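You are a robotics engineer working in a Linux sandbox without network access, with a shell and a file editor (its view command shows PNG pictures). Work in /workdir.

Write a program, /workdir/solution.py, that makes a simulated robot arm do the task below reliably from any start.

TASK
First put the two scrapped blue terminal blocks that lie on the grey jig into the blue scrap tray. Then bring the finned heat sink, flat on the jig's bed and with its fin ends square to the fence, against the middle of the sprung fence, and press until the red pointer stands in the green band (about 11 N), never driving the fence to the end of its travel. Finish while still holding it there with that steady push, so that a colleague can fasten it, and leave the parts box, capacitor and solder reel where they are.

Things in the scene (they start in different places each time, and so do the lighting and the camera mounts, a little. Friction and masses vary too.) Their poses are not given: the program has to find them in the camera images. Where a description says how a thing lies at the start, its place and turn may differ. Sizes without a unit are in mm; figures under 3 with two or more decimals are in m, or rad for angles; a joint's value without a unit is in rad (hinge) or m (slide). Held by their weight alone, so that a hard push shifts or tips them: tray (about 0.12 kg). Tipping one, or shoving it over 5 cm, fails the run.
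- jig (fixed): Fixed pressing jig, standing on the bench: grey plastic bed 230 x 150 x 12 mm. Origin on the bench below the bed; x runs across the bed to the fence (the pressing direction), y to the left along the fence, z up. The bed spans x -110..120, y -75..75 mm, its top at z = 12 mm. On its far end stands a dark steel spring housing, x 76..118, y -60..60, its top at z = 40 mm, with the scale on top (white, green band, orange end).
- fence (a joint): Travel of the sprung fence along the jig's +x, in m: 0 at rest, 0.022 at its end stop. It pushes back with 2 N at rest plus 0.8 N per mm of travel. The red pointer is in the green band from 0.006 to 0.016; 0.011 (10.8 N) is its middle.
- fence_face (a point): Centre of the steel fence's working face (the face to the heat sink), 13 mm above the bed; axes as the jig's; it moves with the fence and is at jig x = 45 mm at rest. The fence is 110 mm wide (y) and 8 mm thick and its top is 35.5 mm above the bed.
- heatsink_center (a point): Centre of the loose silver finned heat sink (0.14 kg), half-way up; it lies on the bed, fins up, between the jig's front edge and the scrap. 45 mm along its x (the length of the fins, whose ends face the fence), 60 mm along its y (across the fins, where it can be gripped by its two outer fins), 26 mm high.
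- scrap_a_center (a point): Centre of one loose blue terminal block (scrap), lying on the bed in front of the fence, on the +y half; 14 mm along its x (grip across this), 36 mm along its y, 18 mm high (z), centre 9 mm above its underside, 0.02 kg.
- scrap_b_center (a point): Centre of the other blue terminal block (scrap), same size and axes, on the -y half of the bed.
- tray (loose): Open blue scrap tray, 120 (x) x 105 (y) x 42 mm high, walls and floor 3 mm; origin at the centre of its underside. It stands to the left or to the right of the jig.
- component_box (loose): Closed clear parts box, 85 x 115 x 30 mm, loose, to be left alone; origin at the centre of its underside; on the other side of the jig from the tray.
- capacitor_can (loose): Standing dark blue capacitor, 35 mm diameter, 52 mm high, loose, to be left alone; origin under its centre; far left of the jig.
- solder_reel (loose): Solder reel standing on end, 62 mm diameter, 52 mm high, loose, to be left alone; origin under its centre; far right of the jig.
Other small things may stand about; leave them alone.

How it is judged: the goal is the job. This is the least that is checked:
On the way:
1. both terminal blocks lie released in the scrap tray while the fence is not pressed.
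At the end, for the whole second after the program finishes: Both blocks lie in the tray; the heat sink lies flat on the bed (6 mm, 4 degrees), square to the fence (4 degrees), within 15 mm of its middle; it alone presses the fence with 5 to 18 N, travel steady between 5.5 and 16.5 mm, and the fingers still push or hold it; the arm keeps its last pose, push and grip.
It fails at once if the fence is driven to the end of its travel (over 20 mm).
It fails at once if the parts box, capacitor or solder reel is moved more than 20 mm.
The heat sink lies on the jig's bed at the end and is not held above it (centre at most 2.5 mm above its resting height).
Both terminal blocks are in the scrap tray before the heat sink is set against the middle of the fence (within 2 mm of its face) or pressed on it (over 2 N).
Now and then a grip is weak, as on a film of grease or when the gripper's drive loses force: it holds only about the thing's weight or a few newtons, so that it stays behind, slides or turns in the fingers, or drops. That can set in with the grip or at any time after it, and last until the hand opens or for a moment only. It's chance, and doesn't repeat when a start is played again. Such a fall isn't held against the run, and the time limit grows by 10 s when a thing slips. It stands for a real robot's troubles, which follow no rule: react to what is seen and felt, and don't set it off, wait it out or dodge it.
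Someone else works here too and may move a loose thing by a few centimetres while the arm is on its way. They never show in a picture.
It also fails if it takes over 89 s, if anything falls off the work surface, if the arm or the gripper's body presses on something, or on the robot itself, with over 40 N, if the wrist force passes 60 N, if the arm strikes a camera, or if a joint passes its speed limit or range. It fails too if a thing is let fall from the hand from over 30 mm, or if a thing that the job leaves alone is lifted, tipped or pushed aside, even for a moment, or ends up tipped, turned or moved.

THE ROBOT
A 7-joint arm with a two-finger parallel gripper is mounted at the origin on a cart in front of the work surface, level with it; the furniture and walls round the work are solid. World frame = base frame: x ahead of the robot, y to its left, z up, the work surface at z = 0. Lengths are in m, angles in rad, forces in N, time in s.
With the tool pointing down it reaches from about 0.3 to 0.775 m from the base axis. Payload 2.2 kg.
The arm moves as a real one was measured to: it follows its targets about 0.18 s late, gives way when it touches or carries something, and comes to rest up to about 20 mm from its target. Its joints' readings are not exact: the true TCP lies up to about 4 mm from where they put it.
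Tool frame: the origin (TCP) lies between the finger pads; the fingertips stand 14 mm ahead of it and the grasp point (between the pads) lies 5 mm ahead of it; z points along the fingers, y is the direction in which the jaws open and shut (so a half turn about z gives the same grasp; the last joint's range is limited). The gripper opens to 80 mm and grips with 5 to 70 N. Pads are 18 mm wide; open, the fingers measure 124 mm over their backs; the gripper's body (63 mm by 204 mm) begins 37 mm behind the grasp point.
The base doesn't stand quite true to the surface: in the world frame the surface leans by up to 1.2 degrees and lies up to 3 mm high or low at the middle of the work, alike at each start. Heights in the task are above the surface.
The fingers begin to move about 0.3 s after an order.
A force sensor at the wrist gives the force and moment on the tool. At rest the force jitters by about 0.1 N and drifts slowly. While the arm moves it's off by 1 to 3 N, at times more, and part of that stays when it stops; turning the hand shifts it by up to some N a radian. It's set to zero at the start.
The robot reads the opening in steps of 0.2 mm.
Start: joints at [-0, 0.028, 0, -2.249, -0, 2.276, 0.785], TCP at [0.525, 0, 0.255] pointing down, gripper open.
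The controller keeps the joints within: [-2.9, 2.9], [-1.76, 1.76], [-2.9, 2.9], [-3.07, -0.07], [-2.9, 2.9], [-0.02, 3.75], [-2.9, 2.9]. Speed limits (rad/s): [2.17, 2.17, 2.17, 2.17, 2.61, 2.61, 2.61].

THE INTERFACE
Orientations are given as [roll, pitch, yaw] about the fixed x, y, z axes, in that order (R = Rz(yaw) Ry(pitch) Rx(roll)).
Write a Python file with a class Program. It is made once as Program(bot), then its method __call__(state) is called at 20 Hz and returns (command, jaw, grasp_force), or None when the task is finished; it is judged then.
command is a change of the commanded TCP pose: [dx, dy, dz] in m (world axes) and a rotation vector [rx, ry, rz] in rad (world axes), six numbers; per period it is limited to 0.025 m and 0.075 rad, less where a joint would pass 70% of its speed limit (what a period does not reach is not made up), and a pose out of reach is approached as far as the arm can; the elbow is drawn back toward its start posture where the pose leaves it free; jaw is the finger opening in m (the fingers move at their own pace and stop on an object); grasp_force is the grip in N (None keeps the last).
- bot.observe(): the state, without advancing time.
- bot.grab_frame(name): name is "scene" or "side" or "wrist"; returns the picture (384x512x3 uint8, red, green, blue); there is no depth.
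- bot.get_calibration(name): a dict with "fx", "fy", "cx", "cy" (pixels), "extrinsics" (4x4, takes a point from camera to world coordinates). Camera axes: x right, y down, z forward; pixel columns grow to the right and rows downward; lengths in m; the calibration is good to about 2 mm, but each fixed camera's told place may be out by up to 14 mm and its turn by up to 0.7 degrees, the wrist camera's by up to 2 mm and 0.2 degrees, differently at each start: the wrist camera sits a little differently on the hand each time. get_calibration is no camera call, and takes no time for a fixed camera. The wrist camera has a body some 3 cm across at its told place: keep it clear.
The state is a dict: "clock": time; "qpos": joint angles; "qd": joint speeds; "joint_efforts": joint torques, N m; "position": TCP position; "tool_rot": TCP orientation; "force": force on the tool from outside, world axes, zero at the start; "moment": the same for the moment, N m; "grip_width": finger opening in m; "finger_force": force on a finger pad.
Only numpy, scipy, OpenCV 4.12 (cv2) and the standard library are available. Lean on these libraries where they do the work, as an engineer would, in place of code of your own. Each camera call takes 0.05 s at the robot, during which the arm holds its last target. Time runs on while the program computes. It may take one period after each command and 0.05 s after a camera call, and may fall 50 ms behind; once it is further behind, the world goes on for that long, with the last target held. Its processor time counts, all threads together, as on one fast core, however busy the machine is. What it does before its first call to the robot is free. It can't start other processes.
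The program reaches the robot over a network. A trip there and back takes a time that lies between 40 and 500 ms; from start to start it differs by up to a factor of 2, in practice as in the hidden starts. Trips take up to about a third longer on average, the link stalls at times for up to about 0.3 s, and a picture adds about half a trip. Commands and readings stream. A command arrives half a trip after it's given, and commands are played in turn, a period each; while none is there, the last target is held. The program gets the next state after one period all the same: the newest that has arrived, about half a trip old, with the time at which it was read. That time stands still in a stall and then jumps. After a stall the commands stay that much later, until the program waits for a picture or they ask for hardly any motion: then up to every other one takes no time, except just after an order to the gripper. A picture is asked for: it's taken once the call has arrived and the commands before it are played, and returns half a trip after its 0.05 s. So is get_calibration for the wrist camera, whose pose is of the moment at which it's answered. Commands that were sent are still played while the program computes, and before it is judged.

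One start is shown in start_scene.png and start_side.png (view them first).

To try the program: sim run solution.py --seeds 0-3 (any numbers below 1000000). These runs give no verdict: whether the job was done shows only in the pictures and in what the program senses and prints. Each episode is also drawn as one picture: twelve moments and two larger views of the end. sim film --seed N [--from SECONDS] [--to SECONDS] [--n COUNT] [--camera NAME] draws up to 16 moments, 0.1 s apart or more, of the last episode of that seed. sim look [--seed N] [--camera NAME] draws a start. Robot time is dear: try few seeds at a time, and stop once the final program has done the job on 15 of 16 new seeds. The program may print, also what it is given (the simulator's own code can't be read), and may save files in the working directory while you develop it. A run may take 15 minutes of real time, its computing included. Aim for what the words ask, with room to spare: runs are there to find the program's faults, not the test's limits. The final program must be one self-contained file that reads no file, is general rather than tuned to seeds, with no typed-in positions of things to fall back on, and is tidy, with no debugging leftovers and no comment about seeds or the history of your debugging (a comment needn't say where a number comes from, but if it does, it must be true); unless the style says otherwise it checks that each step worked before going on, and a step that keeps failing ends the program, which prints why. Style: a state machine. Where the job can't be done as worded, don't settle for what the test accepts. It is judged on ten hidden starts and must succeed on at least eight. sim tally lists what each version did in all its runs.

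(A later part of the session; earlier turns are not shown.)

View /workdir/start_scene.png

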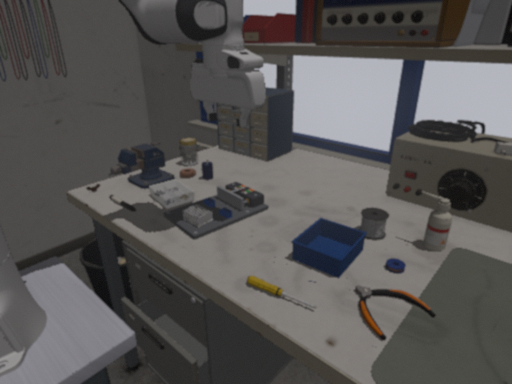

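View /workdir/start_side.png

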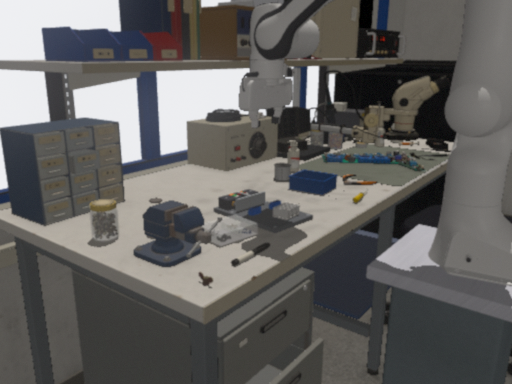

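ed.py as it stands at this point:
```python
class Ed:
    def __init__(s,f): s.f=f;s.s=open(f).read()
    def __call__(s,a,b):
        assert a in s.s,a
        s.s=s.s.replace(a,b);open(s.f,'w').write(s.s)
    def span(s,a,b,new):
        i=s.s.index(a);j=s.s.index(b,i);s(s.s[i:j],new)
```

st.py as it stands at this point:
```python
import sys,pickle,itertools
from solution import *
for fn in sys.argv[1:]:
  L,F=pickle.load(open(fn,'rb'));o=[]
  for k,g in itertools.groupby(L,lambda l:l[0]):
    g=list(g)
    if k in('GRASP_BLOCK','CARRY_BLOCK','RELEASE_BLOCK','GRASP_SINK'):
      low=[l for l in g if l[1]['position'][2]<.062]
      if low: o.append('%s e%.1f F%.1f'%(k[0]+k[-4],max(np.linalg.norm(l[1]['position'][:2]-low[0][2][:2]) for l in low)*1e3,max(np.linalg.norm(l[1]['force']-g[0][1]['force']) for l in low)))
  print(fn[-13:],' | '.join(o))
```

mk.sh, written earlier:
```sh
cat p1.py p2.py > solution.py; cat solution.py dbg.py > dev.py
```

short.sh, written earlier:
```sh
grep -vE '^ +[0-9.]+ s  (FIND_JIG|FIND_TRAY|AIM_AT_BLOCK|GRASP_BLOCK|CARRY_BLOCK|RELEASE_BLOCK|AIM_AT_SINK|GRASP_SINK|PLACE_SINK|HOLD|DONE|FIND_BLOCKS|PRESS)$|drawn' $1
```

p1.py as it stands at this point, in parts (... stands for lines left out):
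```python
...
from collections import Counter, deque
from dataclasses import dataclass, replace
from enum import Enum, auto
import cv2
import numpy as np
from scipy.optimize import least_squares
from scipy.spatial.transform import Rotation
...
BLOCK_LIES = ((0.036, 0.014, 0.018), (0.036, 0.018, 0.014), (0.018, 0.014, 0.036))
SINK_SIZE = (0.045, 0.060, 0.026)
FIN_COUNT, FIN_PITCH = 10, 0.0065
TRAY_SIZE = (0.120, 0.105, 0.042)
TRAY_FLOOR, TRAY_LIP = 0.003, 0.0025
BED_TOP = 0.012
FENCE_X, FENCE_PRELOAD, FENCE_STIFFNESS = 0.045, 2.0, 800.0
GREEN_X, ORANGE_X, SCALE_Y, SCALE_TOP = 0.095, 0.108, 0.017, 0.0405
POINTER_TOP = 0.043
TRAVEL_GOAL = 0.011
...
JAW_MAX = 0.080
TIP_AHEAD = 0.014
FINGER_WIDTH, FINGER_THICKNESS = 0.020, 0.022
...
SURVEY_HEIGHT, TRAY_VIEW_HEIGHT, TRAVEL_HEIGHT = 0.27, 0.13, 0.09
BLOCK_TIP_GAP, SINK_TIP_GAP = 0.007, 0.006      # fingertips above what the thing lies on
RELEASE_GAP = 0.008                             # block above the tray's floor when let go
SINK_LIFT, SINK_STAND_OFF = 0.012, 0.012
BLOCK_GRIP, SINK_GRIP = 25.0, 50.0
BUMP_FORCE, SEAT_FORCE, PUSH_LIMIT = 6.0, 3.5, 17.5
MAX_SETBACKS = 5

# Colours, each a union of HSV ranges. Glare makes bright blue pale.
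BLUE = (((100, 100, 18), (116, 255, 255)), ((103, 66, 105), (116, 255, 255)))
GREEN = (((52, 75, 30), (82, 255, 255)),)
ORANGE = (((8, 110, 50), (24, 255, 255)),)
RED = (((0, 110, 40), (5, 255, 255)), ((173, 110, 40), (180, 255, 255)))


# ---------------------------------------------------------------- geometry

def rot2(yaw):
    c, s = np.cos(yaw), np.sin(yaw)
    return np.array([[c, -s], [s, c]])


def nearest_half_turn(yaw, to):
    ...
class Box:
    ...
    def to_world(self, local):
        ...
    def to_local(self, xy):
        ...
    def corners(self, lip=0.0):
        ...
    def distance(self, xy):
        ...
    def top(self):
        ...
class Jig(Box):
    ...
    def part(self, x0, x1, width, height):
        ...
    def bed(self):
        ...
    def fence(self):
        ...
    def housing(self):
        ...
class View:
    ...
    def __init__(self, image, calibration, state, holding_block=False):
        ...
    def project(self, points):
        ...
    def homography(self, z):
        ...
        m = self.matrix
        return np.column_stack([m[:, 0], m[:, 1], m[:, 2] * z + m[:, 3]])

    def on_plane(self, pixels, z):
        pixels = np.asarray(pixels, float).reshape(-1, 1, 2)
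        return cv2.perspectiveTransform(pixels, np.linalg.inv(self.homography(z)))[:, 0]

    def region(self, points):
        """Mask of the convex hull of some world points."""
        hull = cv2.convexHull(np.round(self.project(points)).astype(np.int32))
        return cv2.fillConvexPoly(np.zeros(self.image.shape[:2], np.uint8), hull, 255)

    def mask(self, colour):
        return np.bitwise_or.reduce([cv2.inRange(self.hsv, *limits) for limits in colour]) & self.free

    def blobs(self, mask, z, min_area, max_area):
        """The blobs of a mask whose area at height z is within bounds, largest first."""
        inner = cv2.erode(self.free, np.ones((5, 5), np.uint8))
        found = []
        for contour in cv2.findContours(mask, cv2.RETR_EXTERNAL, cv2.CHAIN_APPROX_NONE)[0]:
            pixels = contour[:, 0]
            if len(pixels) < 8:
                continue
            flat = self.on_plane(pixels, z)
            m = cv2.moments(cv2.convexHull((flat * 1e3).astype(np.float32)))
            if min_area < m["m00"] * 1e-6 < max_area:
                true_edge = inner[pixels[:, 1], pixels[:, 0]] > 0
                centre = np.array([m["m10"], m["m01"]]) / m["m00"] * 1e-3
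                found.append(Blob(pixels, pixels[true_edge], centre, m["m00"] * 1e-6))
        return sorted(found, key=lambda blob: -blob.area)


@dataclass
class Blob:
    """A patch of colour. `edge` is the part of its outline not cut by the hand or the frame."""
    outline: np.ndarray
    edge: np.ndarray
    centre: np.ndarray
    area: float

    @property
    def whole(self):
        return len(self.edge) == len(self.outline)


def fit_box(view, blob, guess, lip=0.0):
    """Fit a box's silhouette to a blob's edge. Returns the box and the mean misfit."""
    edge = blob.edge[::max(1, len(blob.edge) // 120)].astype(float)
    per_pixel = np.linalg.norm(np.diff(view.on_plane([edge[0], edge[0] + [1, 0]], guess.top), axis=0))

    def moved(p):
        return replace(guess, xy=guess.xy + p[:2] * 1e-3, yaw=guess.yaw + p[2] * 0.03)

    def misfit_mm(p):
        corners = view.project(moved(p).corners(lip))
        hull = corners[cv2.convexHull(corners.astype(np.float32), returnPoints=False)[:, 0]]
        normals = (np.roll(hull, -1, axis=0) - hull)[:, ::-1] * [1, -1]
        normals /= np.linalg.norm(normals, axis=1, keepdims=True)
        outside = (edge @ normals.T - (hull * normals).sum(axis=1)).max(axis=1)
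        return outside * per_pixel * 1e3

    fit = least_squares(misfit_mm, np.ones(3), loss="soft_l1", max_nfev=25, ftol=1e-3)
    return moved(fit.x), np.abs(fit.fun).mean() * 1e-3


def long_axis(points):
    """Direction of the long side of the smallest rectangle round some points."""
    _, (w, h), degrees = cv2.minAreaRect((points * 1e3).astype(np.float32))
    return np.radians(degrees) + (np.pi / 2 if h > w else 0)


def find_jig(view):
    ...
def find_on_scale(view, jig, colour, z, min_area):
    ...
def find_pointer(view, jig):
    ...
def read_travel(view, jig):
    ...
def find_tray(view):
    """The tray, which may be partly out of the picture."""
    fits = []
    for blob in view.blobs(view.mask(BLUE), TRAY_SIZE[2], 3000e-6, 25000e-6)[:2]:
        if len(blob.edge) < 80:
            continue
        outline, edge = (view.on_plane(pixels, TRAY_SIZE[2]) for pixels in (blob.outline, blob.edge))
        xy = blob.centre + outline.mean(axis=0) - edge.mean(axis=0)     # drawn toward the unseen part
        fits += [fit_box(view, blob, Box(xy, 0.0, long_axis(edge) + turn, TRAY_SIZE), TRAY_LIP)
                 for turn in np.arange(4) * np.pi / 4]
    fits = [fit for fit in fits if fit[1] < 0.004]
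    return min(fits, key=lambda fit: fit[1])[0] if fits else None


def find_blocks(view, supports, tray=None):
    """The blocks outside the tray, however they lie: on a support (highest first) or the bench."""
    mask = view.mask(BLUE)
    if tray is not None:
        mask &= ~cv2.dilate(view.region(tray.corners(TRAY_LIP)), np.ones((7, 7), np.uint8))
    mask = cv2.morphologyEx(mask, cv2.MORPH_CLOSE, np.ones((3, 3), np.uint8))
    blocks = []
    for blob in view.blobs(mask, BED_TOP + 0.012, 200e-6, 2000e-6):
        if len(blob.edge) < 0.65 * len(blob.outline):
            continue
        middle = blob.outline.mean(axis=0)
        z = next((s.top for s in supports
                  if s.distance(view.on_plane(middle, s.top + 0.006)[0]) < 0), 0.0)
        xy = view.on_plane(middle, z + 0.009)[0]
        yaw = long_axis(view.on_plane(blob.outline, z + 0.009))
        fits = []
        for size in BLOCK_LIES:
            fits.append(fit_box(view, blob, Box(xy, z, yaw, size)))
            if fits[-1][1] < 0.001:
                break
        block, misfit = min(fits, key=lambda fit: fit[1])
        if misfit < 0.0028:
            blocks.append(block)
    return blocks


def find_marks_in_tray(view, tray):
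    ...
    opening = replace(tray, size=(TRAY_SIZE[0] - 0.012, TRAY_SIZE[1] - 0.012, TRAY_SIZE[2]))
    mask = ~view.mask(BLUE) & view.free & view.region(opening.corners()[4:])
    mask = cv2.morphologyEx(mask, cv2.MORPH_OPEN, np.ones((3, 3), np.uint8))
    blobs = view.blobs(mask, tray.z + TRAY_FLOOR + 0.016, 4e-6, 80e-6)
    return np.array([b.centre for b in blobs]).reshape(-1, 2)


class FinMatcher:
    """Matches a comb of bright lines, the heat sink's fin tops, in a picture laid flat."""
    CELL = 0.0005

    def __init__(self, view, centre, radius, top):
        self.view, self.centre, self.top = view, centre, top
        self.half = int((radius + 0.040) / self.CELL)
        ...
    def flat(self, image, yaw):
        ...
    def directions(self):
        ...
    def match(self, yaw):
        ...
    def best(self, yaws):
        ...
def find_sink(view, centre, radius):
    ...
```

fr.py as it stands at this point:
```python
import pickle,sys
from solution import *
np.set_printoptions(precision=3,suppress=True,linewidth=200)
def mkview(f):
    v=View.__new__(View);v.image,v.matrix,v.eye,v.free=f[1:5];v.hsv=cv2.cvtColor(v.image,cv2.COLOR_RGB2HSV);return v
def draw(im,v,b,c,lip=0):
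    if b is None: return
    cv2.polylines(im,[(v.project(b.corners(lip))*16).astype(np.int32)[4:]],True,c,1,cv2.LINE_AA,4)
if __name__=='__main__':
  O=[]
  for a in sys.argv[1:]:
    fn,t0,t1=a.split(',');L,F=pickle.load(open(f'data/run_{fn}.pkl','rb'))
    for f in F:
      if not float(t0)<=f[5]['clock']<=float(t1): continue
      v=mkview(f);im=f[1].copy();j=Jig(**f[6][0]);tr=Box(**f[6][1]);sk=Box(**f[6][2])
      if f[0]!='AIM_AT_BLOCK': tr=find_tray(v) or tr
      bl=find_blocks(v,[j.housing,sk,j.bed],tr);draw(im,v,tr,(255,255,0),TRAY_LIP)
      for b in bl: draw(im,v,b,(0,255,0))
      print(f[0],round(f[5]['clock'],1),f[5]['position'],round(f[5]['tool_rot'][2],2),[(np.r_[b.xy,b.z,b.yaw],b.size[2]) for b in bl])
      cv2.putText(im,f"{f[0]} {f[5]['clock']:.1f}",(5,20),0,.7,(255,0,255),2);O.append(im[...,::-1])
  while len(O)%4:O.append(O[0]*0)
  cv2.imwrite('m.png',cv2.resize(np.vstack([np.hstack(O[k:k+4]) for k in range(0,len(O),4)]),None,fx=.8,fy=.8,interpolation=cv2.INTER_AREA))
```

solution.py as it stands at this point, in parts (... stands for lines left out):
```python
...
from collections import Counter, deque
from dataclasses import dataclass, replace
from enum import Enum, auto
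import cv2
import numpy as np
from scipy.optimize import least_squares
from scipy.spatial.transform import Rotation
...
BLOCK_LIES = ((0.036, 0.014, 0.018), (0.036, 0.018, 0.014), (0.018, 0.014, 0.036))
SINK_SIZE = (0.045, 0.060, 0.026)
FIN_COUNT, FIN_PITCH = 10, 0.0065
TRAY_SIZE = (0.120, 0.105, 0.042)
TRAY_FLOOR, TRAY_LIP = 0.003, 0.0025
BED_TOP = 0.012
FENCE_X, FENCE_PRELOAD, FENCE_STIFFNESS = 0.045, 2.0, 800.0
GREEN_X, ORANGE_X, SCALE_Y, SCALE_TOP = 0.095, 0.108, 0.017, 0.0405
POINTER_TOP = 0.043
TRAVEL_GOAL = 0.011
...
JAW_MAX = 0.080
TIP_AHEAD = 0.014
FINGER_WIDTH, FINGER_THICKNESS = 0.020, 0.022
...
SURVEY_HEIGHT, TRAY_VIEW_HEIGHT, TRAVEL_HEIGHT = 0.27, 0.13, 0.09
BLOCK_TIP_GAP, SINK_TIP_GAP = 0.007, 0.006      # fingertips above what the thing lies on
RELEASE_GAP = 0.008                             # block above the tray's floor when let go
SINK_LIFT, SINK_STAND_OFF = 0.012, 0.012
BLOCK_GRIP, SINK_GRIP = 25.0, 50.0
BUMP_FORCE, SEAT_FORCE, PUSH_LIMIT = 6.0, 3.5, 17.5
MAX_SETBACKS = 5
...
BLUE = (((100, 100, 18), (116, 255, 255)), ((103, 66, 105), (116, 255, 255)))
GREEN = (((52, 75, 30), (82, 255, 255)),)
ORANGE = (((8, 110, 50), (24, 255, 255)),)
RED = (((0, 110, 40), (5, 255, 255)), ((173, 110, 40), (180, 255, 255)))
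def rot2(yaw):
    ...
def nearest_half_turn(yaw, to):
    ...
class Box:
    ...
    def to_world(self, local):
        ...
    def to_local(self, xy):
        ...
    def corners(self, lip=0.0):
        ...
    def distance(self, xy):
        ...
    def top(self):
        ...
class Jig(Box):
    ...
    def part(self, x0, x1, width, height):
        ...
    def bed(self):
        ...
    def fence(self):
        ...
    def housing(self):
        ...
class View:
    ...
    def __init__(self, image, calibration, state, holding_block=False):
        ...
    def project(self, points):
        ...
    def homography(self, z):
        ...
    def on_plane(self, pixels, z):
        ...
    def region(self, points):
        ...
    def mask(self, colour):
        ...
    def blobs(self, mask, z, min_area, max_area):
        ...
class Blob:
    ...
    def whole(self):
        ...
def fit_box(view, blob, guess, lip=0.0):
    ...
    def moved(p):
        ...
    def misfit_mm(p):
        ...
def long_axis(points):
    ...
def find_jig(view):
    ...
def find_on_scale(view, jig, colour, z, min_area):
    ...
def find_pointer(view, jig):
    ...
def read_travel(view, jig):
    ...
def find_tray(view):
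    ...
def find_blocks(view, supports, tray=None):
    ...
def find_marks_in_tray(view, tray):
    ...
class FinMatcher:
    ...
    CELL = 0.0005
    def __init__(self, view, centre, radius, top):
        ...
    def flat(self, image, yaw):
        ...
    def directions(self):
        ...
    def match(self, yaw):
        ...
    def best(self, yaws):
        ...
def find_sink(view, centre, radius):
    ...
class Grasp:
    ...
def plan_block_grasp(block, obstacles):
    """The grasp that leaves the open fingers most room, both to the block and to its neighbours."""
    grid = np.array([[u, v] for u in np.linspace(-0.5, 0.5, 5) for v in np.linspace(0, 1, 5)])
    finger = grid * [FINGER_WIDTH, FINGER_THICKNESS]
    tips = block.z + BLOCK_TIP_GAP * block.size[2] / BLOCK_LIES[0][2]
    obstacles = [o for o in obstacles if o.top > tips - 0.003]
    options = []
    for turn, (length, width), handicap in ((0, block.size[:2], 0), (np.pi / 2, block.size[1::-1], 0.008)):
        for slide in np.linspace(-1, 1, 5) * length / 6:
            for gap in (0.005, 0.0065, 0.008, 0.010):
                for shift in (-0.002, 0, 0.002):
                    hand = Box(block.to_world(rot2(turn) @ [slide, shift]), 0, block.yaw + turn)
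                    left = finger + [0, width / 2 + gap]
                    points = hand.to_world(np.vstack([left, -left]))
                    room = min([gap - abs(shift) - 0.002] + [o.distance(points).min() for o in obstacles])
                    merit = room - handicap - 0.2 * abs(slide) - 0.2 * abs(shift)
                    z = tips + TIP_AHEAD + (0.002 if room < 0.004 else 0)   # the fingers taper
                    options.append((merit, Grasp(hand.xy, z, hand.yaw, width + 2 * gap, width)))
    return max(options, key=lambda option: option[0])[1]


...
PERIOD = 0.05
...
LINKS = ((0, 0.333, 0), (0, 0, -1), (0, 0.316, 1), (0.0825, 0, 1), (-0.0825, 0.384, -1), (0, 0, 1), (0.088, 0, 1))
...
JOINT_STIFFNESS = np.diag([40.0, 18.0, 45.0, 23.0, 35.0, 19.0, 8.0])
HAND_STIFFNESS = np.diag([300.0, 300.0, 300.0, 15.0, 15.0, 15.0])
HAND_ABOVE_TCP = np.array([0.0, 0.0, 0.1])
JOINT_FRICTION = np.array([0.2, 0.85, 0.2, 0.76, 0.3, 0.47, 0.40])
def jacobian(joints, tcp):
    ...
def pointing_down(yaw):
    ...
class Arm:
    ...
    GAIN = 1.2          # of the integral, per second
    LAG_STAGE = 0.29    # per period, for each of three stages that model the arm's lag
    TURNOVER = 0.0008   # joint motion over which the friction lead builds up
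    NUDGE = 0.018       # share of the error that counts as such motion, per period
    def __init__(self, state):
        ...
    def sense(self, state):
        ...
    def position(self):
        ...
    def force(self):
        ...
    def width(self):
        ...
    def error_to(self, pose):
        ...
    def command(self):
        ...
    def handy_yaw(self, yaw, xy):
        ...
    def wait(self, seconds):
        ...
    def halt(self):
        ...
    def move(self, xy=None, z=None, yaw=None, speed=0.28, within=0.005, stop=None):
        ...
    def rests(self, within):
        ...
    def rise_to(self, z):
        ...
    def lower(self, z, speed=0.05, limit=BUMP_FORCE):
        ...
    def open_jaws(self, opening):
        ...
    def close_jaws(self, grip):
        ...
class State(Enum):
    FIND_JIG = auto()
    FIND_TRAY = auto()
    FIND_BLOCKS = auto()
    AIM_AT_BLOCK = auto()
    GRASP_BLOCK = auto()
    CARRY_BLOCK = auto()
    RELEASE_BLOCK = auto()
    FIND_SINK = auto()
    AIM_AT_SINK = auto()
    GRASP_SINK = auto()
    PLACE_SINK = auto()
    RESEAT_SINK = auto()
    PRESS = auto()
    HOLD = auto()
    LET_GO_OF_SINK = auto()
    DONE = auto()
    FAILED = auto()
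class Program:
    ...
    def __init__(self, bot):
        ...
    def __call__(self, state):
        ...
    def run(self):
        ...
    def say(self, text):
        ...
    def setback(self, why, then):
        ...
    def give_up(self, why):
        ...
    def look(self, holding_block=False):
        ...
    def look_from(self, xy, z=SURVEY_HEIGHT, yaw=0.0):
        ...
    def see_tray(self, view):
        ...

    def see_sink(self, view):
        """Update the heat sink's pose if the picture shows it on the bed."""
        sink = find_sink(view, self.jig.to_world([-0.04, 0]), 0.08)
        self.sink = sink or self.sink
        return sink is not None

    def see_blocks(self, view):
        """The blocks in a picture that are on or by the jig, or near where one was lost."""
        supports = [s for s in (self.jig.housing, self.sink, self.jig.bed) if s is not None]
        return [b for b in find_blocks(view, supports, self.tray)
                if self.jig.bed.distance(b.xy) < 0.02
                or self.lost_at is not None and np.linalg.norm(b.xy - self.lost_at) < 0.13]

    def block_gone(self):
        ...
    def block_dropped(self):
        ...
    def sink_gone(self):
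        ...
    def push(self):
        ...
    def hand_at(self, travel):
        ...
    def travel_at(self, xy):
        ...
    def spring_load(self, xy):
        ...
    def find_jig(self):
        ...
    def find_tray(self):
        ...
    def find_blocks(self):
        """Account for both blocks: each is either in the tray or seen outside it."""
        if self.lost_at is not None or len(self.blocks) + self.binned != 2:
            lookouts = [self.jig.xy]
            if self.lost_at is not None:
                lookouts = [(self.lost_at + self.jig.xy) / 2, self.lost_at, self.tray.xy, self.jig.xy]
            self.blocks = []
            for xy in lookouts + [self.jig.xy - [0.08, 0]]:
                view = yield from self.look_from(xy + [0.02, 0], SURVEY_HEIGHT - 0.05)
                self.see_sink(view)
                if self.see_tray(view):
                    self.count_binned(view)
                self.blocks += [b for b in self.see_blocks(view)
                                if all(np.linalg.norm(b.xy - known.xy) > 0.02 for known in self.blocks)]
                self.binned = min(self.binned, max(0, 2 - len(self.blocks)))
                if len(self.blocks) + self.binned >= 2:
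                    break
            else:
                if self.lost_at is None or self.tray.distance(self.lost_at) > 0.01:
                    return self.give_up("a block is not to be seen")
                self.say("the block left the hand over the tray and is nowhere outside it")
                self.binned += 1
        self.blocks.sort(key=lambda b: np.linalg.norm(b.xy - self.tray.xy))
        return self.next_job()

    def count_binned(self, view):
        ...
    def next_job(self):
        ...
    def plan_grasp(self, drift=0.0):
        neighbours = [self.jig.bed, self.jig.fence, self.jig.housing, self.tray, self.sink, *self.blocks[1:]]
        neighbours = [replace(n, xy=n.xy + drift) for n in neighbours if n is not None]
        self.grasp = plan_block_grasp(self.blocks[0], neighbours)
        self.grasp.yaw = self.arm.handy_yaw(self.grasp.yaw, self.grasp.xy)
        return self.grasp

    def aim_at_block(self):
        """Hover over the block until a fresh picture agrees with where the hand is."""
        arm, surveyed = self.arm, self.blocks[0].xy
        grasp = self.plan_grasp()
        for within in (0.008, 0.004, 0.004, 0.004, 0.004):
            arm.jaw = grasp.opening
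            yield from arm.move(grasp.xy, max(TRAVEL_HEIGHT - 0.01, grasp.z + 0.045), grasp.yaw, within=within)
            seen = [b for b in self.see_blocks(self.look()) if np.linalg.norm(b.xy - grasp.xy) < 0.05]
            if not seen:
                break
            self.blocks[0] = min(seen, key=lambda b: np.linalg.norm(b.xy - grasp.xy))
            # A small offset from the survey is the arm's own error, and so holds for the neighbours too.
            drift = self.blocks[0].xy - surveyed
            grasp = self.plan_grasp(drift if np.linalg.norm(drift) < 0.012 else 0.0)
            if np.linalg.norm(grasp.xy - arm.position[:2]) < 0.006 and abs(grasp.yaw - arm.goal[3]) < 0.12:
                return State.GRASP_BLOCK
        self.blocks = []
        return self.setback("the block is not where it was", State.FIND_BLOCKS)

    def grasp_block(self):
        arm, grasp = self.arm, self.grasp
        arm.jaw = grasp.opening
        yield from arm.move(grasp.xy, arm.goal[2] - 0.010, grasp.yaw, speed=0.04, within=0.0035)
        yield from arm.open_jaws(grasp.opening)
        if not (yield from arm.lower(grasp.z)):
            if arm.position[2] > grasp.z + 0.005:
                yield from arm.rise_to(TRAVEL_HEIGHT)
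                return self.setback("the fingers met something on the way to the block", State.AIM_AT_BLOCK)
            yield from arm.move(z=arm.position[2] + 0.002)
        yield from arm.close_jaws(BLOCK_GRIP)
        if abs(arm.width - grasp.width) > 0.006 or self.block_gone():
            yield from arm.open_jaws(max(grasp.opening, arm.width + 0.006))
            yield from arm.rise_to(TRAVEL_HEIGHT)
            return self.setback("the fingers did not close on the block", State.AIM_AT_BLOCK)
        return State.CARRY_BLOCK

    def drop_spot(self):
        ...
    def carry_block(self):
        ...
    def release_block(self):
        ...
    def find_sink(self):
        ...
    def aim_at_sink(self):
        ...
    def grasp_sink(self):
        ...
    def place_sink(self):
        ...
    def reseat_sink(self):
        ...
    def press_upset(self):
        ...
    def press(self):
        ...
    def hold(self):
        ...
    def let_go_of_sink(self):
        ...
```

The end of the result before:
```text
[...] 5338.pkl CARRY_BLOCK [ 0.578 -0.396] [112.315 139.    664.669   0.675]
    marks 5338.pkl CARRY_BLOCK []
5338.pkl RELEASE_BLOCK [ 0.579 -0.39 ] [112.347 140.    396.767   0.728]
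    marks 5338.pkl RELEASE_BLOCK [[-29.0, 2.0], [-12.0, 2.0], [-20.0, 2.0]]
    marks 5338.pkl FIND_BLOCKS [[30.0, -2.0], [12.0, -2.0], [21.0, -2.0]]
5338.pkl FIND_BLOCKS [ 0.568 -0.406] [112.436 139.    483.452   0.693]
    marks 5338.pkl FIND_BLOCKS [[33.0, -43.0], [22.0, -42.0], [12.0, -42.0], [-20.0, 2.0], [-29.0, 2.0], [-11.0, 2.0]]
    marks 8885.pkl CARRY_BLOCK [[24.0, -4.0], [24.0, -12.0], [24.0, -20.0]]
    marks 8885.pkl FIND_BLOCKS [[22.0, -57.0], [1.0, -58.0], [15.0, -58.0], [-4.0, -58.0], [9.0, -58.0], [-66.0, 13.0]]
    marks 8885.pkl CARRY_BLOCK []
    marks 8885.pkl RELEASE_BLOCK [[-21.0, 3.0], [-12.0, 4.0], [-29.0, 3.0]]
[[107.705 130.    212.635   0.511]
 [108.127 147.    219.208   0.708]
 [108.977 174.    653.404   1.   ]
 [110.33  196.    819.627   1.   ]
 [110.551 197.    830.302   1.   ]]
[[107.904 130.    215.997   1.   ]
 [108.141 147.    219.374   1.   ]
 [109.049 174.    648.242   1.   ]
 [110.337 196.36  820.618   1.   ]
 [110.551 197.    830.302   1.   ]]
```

```bash
cd /workdir; python3 - <<'E'
from ed import Ed
r=Ed('p1.py')
r.span("    def blobs(self","def long_axis",'''    def blobs(self, mask, z, min_area, max_area):
        """The blobs of a mask whose area at height z is within bounds, largest first."""
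        inner = cv2.erode(self.free, np.ones((5, 5), np.uint8))
        found = []
        for contour in cv2.findContours(mask, cv2.RETR_EXTERNAL, cv2.CHAIN_APPROX_NONE)[0]:
            pixels = contour[:, 0]
            if len(pixels) < 8:
                continue
            m = cv2.moments(cv2.convexHull((self.on_plane(pixels, z) * 1e3).astype(np.float32)))
            if min_area < m["m00"] * 1e-6 < max_area:
                centre = np.array([m["m10"], m["m01"]]) / m["m00"] * 1e-3
                found.append(Blob(pixels, inner[pixels[:, 1], pixels[:, 0]] > 0, centre, m["m00"] * 1e-6))
        return sorted(found, key=lambda blob: -blob.area)


@dataclass
class Blob:
    """A patch of colour. `own` tells which outline pixels are its own edge and not where it is cut off."""
    outline: np.ndarray
    own: np.ndarray
    centre: np.ndarray
    area: float

    @property
    def whole(self):
        return self.own.all()


def fit_box(view, blob, guess, lip=0.0):
    """Fit a box's silhouette to a blob's own edge and round the rest. Returns it and the mean misfit."""
    stride = max(1, len(blob.outline) // 140)
    outline, own = blob.outline[::stride].astype(float), blob.own[::stride]
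    per_pixel = np.linalg.norm(np.diff(view.on_plane([outline[0], outline[0] + [1, 0]], guess.top), axis=0))

    def moved(p):
        return replace(guess, xy=guess.xy + p[:2] * 1e-3, yaw=guess.yaw + p[2] * 0.03)

    def misfit_mm(p):
        corners = view.project(moved(p).corners(lip))
        hull = corners[cv2.convexHull(corners.astype(np.float32), returnPoints=False)[:, 0]]
        normals = (np.roll(hull, -1, axis=0) - hull)[:, ::-1] * [1, -1]
        normals /= np.linalg.norm(normals, axis=1, keepdims=True)
        outside = (outline @ normals.T - (hull * normals).sum(axis=1)).max(axis=1)
        return np.where(own, outside, np.maximum(outside, 0)) * per_pixel * 1e3

    fit = least_squares(misfit_mm, np.ones(3), loss="soft_l1", max_nfev=25, ftol=1e-3)
    return moved(fit.x), np.abs(fit.fun).sum() / max(1, own.sum()) * 1e-3


''')
r("if len(blob.edge) < 80","if blob.own.sum() < 80")
r("        outline, edge = (view.on_plane(pixels, TRAY_SIZE[2]) for pixels in (blob.outline, blob.edge))\n","        outline = view.on_plane(blob.outline, TRAY_SIZE[2])\n        edge = outline[blob.own]\n")
r.span("def find_blocks","class FinMatcher",'''def find_blocks(view, solids, tray=None):
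    """The blocks outside the tray, however they lie: on one of the solids, or on the bench."""
    mask = view.mask(BLUE)
    if tray is not None:
        mask &= ~view.region(tray.corners(TRAY_LIP), margin=3)
    mask = cv2.morphologyEx(mask, cv2.MORPH_CLOSE, np.ones((3, 3), np.uint8))
    blocks = []
    for blob in view.blobs(mask, BED_TOP + 0.012, 150e-6, 2000e-6):
        middle = blob.outline.mean(axis=0)
        z = max([0.0] + [s.top for s in solids if s.distance(view.on_plane(middle, s.top + 0.006)[0]) < -0.002])
        hue = cv2.mean(view.hsv, cv2.fillPoly(np.zeros_like(mask), [blob.outline], 255) & view.mask(BLUE))[0]
        if blob.own.mean() < 0.65 or z == 0 and (hue > BLOCK_HUE_LIMIT or blob.area > 1300e-6):
            continue
        for solid in solids + ([tray] if tray is not None else []):
            if solid.top > z + 0.015:
                blob.own &= view.region(solid.corners(), margin=6)[blob.outline[:, 1], blob.outline[:, 0]] == 0
        if blob.own.mean() < 0.3:
            continue
        xy = view.on_plane(middle, z + 0.009)[0]
        yaw = long_axis(view.on_plane(blob.outline, z + 0.009))
        fits = []
        for size in BLOCK_LIES:
            fits.append(fit_box(view, blob, Box(xy, z, yaw, size)))
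            if fits[-1][1] < 0.0007:
                break
        block, misfit = min(fits, key=lambda fit: fit[1])
        if misfit < 0.0028:
            blocks.append(block)
    return blocks


def find_marks_in_tray(view, tray):
    """Where the blocks' black screws and wire holes show against the tray's blue inside."""
    mask = cv2.morphologyEx(~view.mask(BLUE) & view.free, cv2.MORPH_OPEN, np.ones((3, 3), np.uint8))
    mask &= view.region(tray.corners(-0.005)[4:])
    return np.array([b.centre for b in view.blobs(mask, TRAY_FLOOR + 0.016, 4e-6, 80e-6)
                     if tray.distance(b.centre) < -0.005
                     and view.hsv[b.outline[:, 1], b.outline[:, 0], 2].min() < BLACK_LIMIT]).reshape(-1, 2)


''')
r.span("    def region(self","    def mask(self",'''    def region(self, points, margin=0):
        """Mask of the convex hull of some world points, grown by a margin in pixels."""
        mask = np.zeros(self.image.shape[:2], np.uint8)
        points = points[points @ self.matrix[2, :3] + self.matrix[2, 3] > 0.005]    # those before the lens
        if len(points):
            cv2.fillConvexPoly(mask, cv2.convexHull(np.round(self.project(points)).astype(np.int32)), 255)
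        return cv2.dilate(mask, np.ones((2 * margin + 1,) * 2, np.uint8))

''')
r("(180, 255, 255)))\n","(180, 255, 255)))\nBLOCK_HUE_LIMIT = 111.5     # other blue things on the bench are more violet\nBLACK_LIMIT = 70\n")
r=Ed('p2.py')
r('''        supports = [s for s in (self.jig.housing, self.sink, self.jig.bed) if s is not None]
        return [b for b in find_blocks(view, supports, self.tray)''','''        return [b for b in find_blocks(view, self.solids(), self.tray)''')
r('''    def see_blocks(''','''    def solids(self):
        return [s for s in (self.jig.bed, self.jig.fence, self.jig.housing, self.sink) if s is not None]

    def see_blocks(''')
r('''        neighbours = [self.jig.bed, self.jig.fence, self.jig.housing, self.tray, self.sink, *self.blocks[1:]]
        neighbours = [replace(n, xy=n.xy + drift) for n in neighbours if n is not None]
''','''        neighbours = [replace(n, xy=n.xy + drift) for n in (*self.solids(), self.tray, *self.blocks[1:])]
''')
r("np.linspace(-1, 1, 5) * length / 6","np.linspace(-0.0075, 0.0075, 7)")
r("for turn, (length, width), handicap in ((0, block.size[:2], 0), (np.pi / 2, block.size[1::-1], 0.008))","for turn, width, handicap in ((0, block.size[1], 0), (np.pi / 2, block.size[0], 0.009))")
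r.span("    def aim_at_block","    def grasp_block",'''    def aim_at_block(self):
        """Hover over the block, looking along it, until a fresh picture agrees with where the hand is."""
        arm, block = self.arm, self.blocks[0]
        surveyed, grasp = block.xy, self.plan_grasp()
        for within in (0.008, 0.004, 0.004, 0.004):
            arm.jaw = grasp.opening
            yield from arm.move(grasp.xy, max(TRAVEL_HEIGHT - 0.01, grasp.z + 0.045),
                                arm.handy_yaw(block.yaw, block.xy), within=within)
            seen = [b for b in self.see_blocks(self.look()) if np.linalg.norm(b.xy - grasp.xy) < 0.05]
            if not seen:
                break
            block = self.blocks[0] = min(seen, key=lambda b: np.linalg.norm(b.xy - grasp.xy))
            # A small offset from the survey is the arm's own error, and so holds for the neighbours too.
            drift = block.xy - surveyed
            grasp = self.plan_grasp(drift if np.linalg.norm(drift) < 0.012 else 0.0)
            if (min(np.linalg.norm(xy - arm.position[:2]) for xy in (grasp.xy, block.xy)) < 0.006
                    and abs(nearest_half_turn(block.yaw - arm.goal[3], 0)) < 0.2):
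                return State.GRASP_BLOCK
        self.blocks = []
        return self.setback("the block is not where it was", State.FIND_BLOCKS)

''')
r("self.tray.distance(self.lost_at) > 0.01","self.tray.distance(self.lost_at) > 0.04")
r('''            lookouts = [self.jig.xy]
            if self.lost_at is not None:
                lookouts = [(self.lost_at + self.jig.xy) / 2, self.lost_at, self.tray.xy, self.jig.xy]
            self.blocks = []
            for xy in lookouts + [self.jig.xy - [0.08, 0]]:
''','''            # The camera looks back at a slant, so the last lookout is one nearer the robot.
            lookouts = [self.jig.xy, self.jig.xy - [0.08, 0]]
            if self.lost_at is not None:
                lookouts = [(self.lost_at + self.jig.xy) / 2, self.tray.xy, self.jig.xy, self.lost_at - [0.11, 0]]
            self.blocks = []
            for xy in lookouts:
''')
r("over the tray and is","by the tray and is")
r=Ed('fr.py');r("[j.housing,sk,j.bed]","[j.housing,sk,j.bed,j.fence]")
r("      for b in bl: draw","      for p in find_marks_in_tray(v,tr): cv2.circle(im,tuple(v.project(np.r_[p,.019][None])[0].astype(int).tolist()),7,(255,0,0))\n      for b in bl: draw")
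E
sh mk.sh; python3 fr.py 8297518280,10,20 8369794754,25,31 8422865338,28,32 8468308885,13,15 7705048524,1,36
```

View /workdir/m.png

```text
FIND_BLOCKS 11.5 [ 0.579 -0.023  0.224] 0.01 [(array([ 0.53 , -0.073,  0.012,  2.082]), 0.018), (array([ 0.591, -0.021,  0.012,  1.212]), 0.018)]
AIM_AT_BLOCK 14.8 [ 0.587 -0.02   0.081] -0.41 [(array([ 0.573, -0.008,  0.012,  1.253]), 0.018)]
AIM_AT_BLOCK 17.5 [ 0.57  -0.008  0.08 ] -1.89 [(array([ 0.594, -0.013,  0.012,  1.226]), 0.014), (array([ 0.533, -0.065,  0.012,  2.077]), 0.018)]
AIM_AT_BLOCK 19.8 [ 0.594 -0.012  0.079] -1.85 [(array([ 0.594, -0.013,  0.012,  1.226]), 0.014), (array([ 0.532, -0.064,  0.012,  2.087]), 0.018)]
FIND_BLOCKS 26.7 [0.512 0.078 0.223] -0.01 [(array([0.486, 0.13 , 0.   , 2.429]), 0.014)]
AIM_AT_BLOCK 28.4 [0.485 0.125 0.074] -0.79 [(array([0.484, 0.134, 0.   , 2.379]), 0.014)]
FIND_BLOCKS 29.8 [ 0.512 -0.196  0.222] 0.01 []
FIND_BLOCKS 31.4 [ 0.486 -0.297  0.219] -0.0 []
FIND_BLOCKS 14.2 [ 0.519 -0.156  0.221] -0.01 [(array([ 0.505, -0.02 ,  0.012,  1.506]), 0.018)]
Traceback (most recent call last):
  File "/workdir/fr.py", line 15, in <module>
    v=mkview(f);im=f[1].copy();j=Jig(**f[6][0]);tr=Box(**f[6][1]);sk=Box(**f[6][2])
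                                 ~~~^^^^^^^^^^^
TypeError: solution.Jig() argument after ** must be a mapping, not NoneType
```

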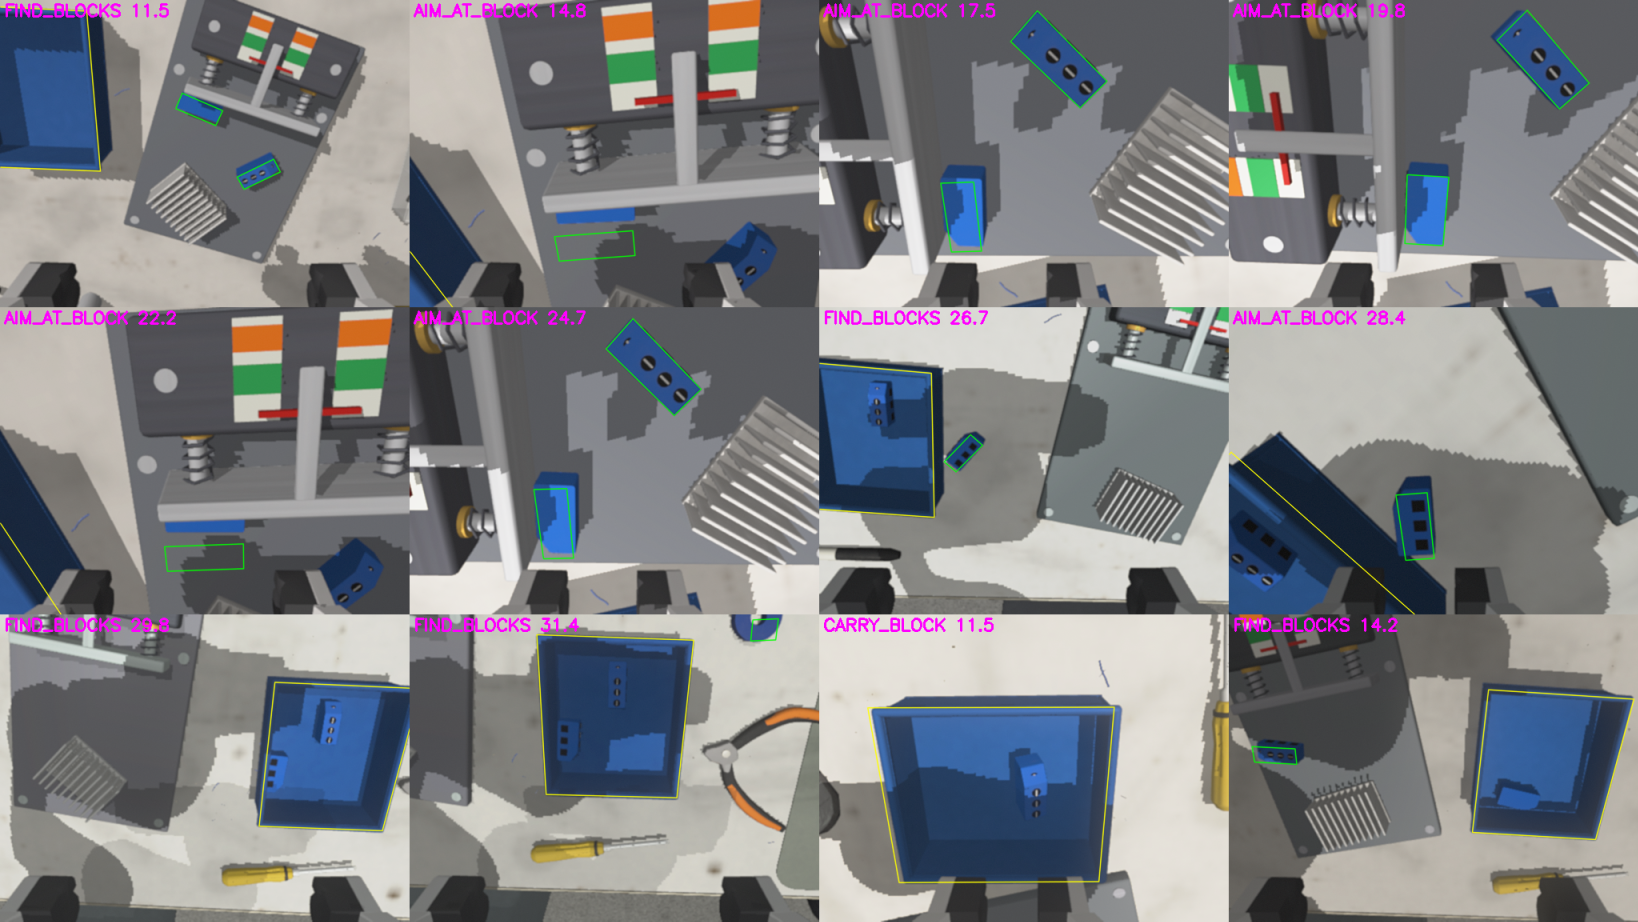

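```bash
cd /workdir; python3 fr.py 8422865338,28,32 8468308885,13,15 7705048524,3,36 >/dev/null
```

View /workdir/m.png

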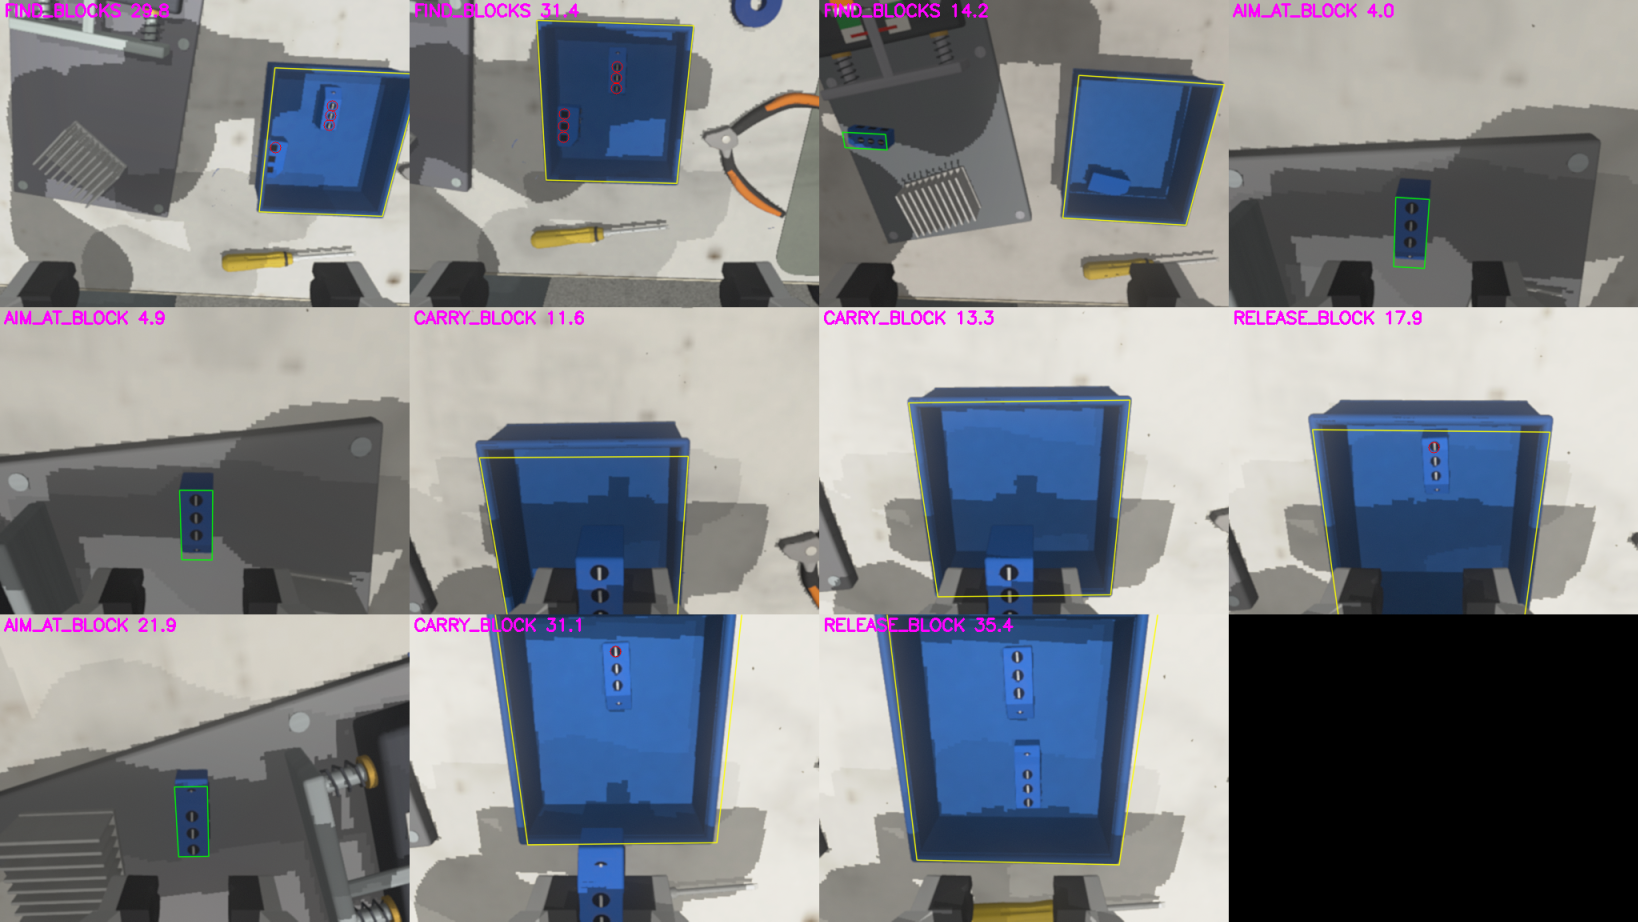

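```bash
cd /workdir; python3 - <<'E'
from fr import *
import glob
L,F=pickle.load(open('data/run_7705048524.pkl','rb'))
f=[f for f in F if abs(f[5]['clock']-17.9)<.2][0];v=mkview(f);print(v.hsv[114:140:2,250].tolist(),v.hsv[125,120:380:40].tolist())
f=[f for f in F if abs(f[5]['clock']-35.4)<.2][0];v=mkview(f);print(v.hsv[200,248:272].tolist())
H=np.zeros((8,10),int)
for fn in glob.glob('data/run_*.pkl'):
  for f in pickle.load(open(fn,'rb'))[1]:
    v=mkview(f);m=(cv2.dilate(v.mask(BLUE),np.ones((31,31),np.uint8))==0)&(v.free>0)&(v.hsv[...,0]>=104)&(v.hsv[...,0]<=116)
    H+=np.histogram2d(v.hsv[m][:,1],v.hsv[m][:,2],[np.arange(30,111,10),np.arange(20,121,10)])[0].astype(int)
print(H)
E
```

```text
[[23, 10, 229], [111, 11, 158], [110, 95, 115], [110, 74, 107], [110, 80, 105], [109, 83, 105], [110, 87, 105], [110, 91, 104], [111, 93, 104], [110, 97, 103], [110, 119, 122], [109, 139, 152], [109, 151, 171]] [[23, 10, 224], [111, 79, 103], [110, 85, 105], [110, 83, 104], [110, 87, 105], [111, 86, 104], [110, 79, 103]]
[[109, 183, 202], [108, 181, 204], [109, 181, 202], [109, 178, 202], [109, 174, 199], [109, 170, 179], [110, 153, 128], [111, 132, 81], [110, 124, 70], [111, 106, 72], [112, 48, 95], [110, 10, 148], [105, 6, 176], [116, 13, 139], [111, 62, 86], [110, 127, 70], [111, 129, 69], [111, 133, 86], [109, 160, 134], [109, 174, 183], [109, 180, 203], [109, 181, 204], [109, 183, 203], [108, 186, 203]]
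[[ 228 1030  879  456  391  506 1240  791  333 1775]
 [  36   62   12   13   67   48   35 2273 1446 3053]
 [   5    1    4   18  103  157   58   88  142  279]
 [   1    0    8   12  100   36   37  137   30   48]
 [   0    0    4   25   94   50   11   56    1    0]
 [   0    0    1   48  179  167    7    3    0    0]
 [   0    0    0   17  156  189    4    0    0    0]
 [   0    0    0    0    0    0    0    0    0    0]]
```

```bash
cd /workdir; python3 - <<'E'
from ed import Ed
r=Ed('p1.py')
r("(103, 66, 105)","(103, 64, 55)");r("BLACK_LIMIT = 70\n","")
r('''    return np.array([b.centre for b in view.blobs(mask, TRAY_FLOOR + 0.016, 4e-6, 80e-6)
                     if tray.distance(b.centre) < -0.005
                     and view.hsv[b.outline[:, 1], b.outline[:, 0], 2].min() < BLACK_LIMIT]).reshape(-1, 2)
''','''    marks = [b.centre for b in view.blobs(mask, TRAY_FLOOR + 0.016, 2.5e-6, 80e-6)]
    return np.array([xy for xy in marks if tray.distance(xy) < -0.005]).reshape(-1, 2)
''')
r("black screws","screws")
E
sh mk.sh; python3 - <<'E'
from fr import *
import glob,time
for fn in sorted(glob.glob('data/run_*.pkl')):
  L,F=pickle.load(open(fn,'rb'));o=[];t0=None
  for f in F:
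    v=mkview(f)
    if f[0] in('FIND_JIG','CARRY_BLOCK','RELEASE_BLOCK','FIND_BLOCKS') and f[5]['clock']>1:
      t=find_tray(v)
      o.append(f[0][0]+('-' if t is None else '%d,%d,%d m%d'%(*(t.xy*1e3),nearest_half_turn(t.yaw,0)*57.3,len(find_marks_in_tray(v,t)))))
      if f[0]=='FIND_JIG':
        j=find_jig(v);s=find_sink(v,j.to_world([-.04,0]),.08);o.append('b'+str([b.size[2] for b in find_blocks(v,[j.bed,j.fence,j.housing,s],t)]))
    if f[0]=='AIM_AT_BLOCK' and f[5]['clock']<26:
      j=Jig(**f[6][0]);o.append('a'+str([int(b.size[2]*1e3) for b in find_blocks(v,[j.bed,j.fence,j.housing,Box(**f[6][2])],Box(**f[6][1]))]))
  print(fn[-8:-4],' '.join(o))
E
(cat dev.py inj.py; echo "WHICH=0;DIST=0.10") > inj_11.py; sim run inj_11.py --seeds 11 > out.txt; (cat dev.py inj.py; echo "WHICH=0;DIST=0.115") > inj_11.py; sim run inj_11.py --seeds 15-17 >> out.txt;  sh short.sh out.txt;python3 st.py $(grep -o 'data/run.*pkl' out.txt|uniq)
```

```text
6586 F497,143,-3 m0 b[0.018, 0.018] a[18] C490,145,-2 m0 R490,146,-2 m3 a[18] a[18] C490,145,-2 m3 R487,146,-2 m6
7799 F484,-302,89 m0 b[0.018, 0.018] a[18] a[18] C485,-290,0 m0 C485,-290,0 m0 R486,-290,0 m3 a[18] C486,-291,0 m3 R485,-291,0 m6
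7800 F- b[0.018, 0.018] a[18, 18] C466,149,-3 m0 R466,150,-3 m3 a[18] a[18] C463,147,-3 m3 R466,148,-3 m6
7801 F544,-195,-5 m0 b[0.018, 0.018] a[18] a[18, 18] C553,-179,-4 m0 C552,-181,-4 m0 R552,-180,-4 m3 a[18] C552,-181,-4 m3 R552,-181,-4 m6
6259 F561,196,-3 m0 b[0.018, 0.018] a[18, 18] a[18, 18] C554,200,-2 m0 R554,199,-2 m3 a[18] a[18] C555,199,-2 m3 R554,199,-2 m6
4089 F503,141,-7 m0 b[0.018, 0.018] a[18] C495,144,-6 m0 R495,144,-6 m3 a[18] C495,144,-6 m3 R495,145,-6 m6
4785 F517,152,3 m0 b[0.018, 0.018] a[18] C511,154,4 m0 R511,155,4 m3 a[18] a[18] C512,153,4 m3 R509,155,4 m6
4177 F475,-215,0 m0 b[0.018, 0.018] a[18] a[18] C495,-192,0 m0 C494,-194,0 m0 R496,-193,0 m3 a[18] C494,-194,0 m3 R493,-194,0 m6
8524 F503,-257,2 m0 b[0.018, 0.018] a[18] a[18] C490,-244,1 m0 C490,-245,1 m0 R491,-245,1 m3 a[18] C489,-247,1 m3 R488,-247,1 m6
2158 F595,187,2 m0 b[0.018, 0.018] a[18] C587,189,2 m0 R588,192,2 m3 a[18] a[18] C586,191,2 m3 R588,191,3 m6
8280 F603,115,-1 m0 b[0.018, 0.018] a[18] F602,115,-2 m0 a[18] a[14, 18] a[14, 18] a[18] a[14, 18] F602,116,-2 m0 F602,116,-2 m0 F602,116,-2 m0 F602,116,-2 m0
4754 F507,203,-6 m0 b[0.018, 0.018] a[18] C499,204,-5 m0 R500,205,-5 m3 a[18] a[18] F503,203,-5 m3 C500,212,-4 m3 R500,213,-4 m6
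5338 F510,-275,-2 m0 b[0.018, 0.018] a[18, 18] C498,-295,-1 m0 C499,-295,-1 m0 R500,-295,-1 m3 a[18] a[18] F494,-301,-1 m3 F499,-299,-1 m6
8885 F491,-249,-3 m0 b[0.018, 0.018] a[18] a[18] C501,-239,-3 m3 F494,-246,-4 m0 a[18] C497,-242,-3 m0 R498,-241,-3 m3
seed 11: ran (44.04 s, 0.33 s of it while the program computed)
  peaks (forces smoothed over 0.04 s; joint_speed as a share of its limit): {'wrist_N': 9.51, 'joint_speed': 0.45}
  printed:
    inject 8.9
      9.7 s  the block slipped out of the fingers
     18.9 s  the fingers did not close on the block
     25.0 s  the fingers did not close on the block
     30.8 s  the fingers did not close on the block
     36.8 s  the fingers did not close on the block
     42.6 s  giving up: the fingers did not close on the block, 5 times
     42.6 s  FAILED
    data/run_8660488035.pkl
1 run
seed 15: ran (63.58 s, 0.84 s of it while the program computed)
  peaks (forces smoothed over 0.04 s; joint_speed as a share of its limit): {'wrist_N': 12.41, 'joint_speed': 0.61}
  printed:
    inject 11.9083
     12.9 s  the block slipped out of the fingers
     25.4 s  the block slipped out of the fingers
     42.9 s  FIND_SINK
     62.2 s  holding: pointer at 11.0 mm, push 12.3 N
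    data/run_8695171068.pkl
seed 16: ran (33.36 s, 0.33 s of it while the program computed)
  peaks (forces smoothed over 0.04 s; joint_speed as a share of its limit): {'wrist_N': 10.12, 'joint_speed': 0.53}; upsets: ['tray was moved 20 mm at 2.8 s']
  printed:
    inject 11.6167
     12.5 s  the block slipped out of the fingers
     19.9 s  the fingers met something on the way to the block
     22.9 s  the fingers met something on the way to the block
     25.9 s  the fingers met something on the way to the block
     29.0 s  the fingers met something on the way to the block
     32.0 s  giving up: the fingers met something on the way to the block, 5 times
     32.0 s  FAILED
    data/run_8695104514.pkl
seed 17: ran (57.72 s, 0.5 s of it while the program computed)
  peaks (forces smoothed over 0.04 s; joint_speed as a share of its limit): {'wrist_N': 11.13, 'joint_speed': 0.59}
  printed:
    inject 7.425
      8.3 s  the block slipped out of the fingers
     40.0 s  FIND_SINK
     56.4 s  holding: pointer at 10.3 mm, push 10.9 N
    data/run_8695284625.pkl
3 run
660488035.pkl GL e1.7 F1.4 | CL e2.3 F1.6 | GL e1.6 F14.3 | GL e3.5 F18.5 | GL e2.9 F12.3 | GL e3.0 F3.1 | GL e3.1 F13.9
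695171068.pkl GL e1.2 F1.9 | CL e2.8 F1.1 | GL e1.0 F1.4 | CL e2.0 F1.2 | GL e1.0 F1.0 | CL e2.4 F1.4 | RL e3.7 F1.6 | GS e2.0 F1.5
695104514.pkl GL e1.6 F1.1 | CL e2.3 F2.0
695284625.pkl GL e1.4 F0.8 | CL e2.3 F1.4 | GL e1.9 F2.9 | CL e2.2 F1.4 | RL e2.1 F1.1 | GL e1.0 F1.1 | CL e2.5 F1.4 | RL e2.9 F1.0 | GS e1.1 F0.7
```

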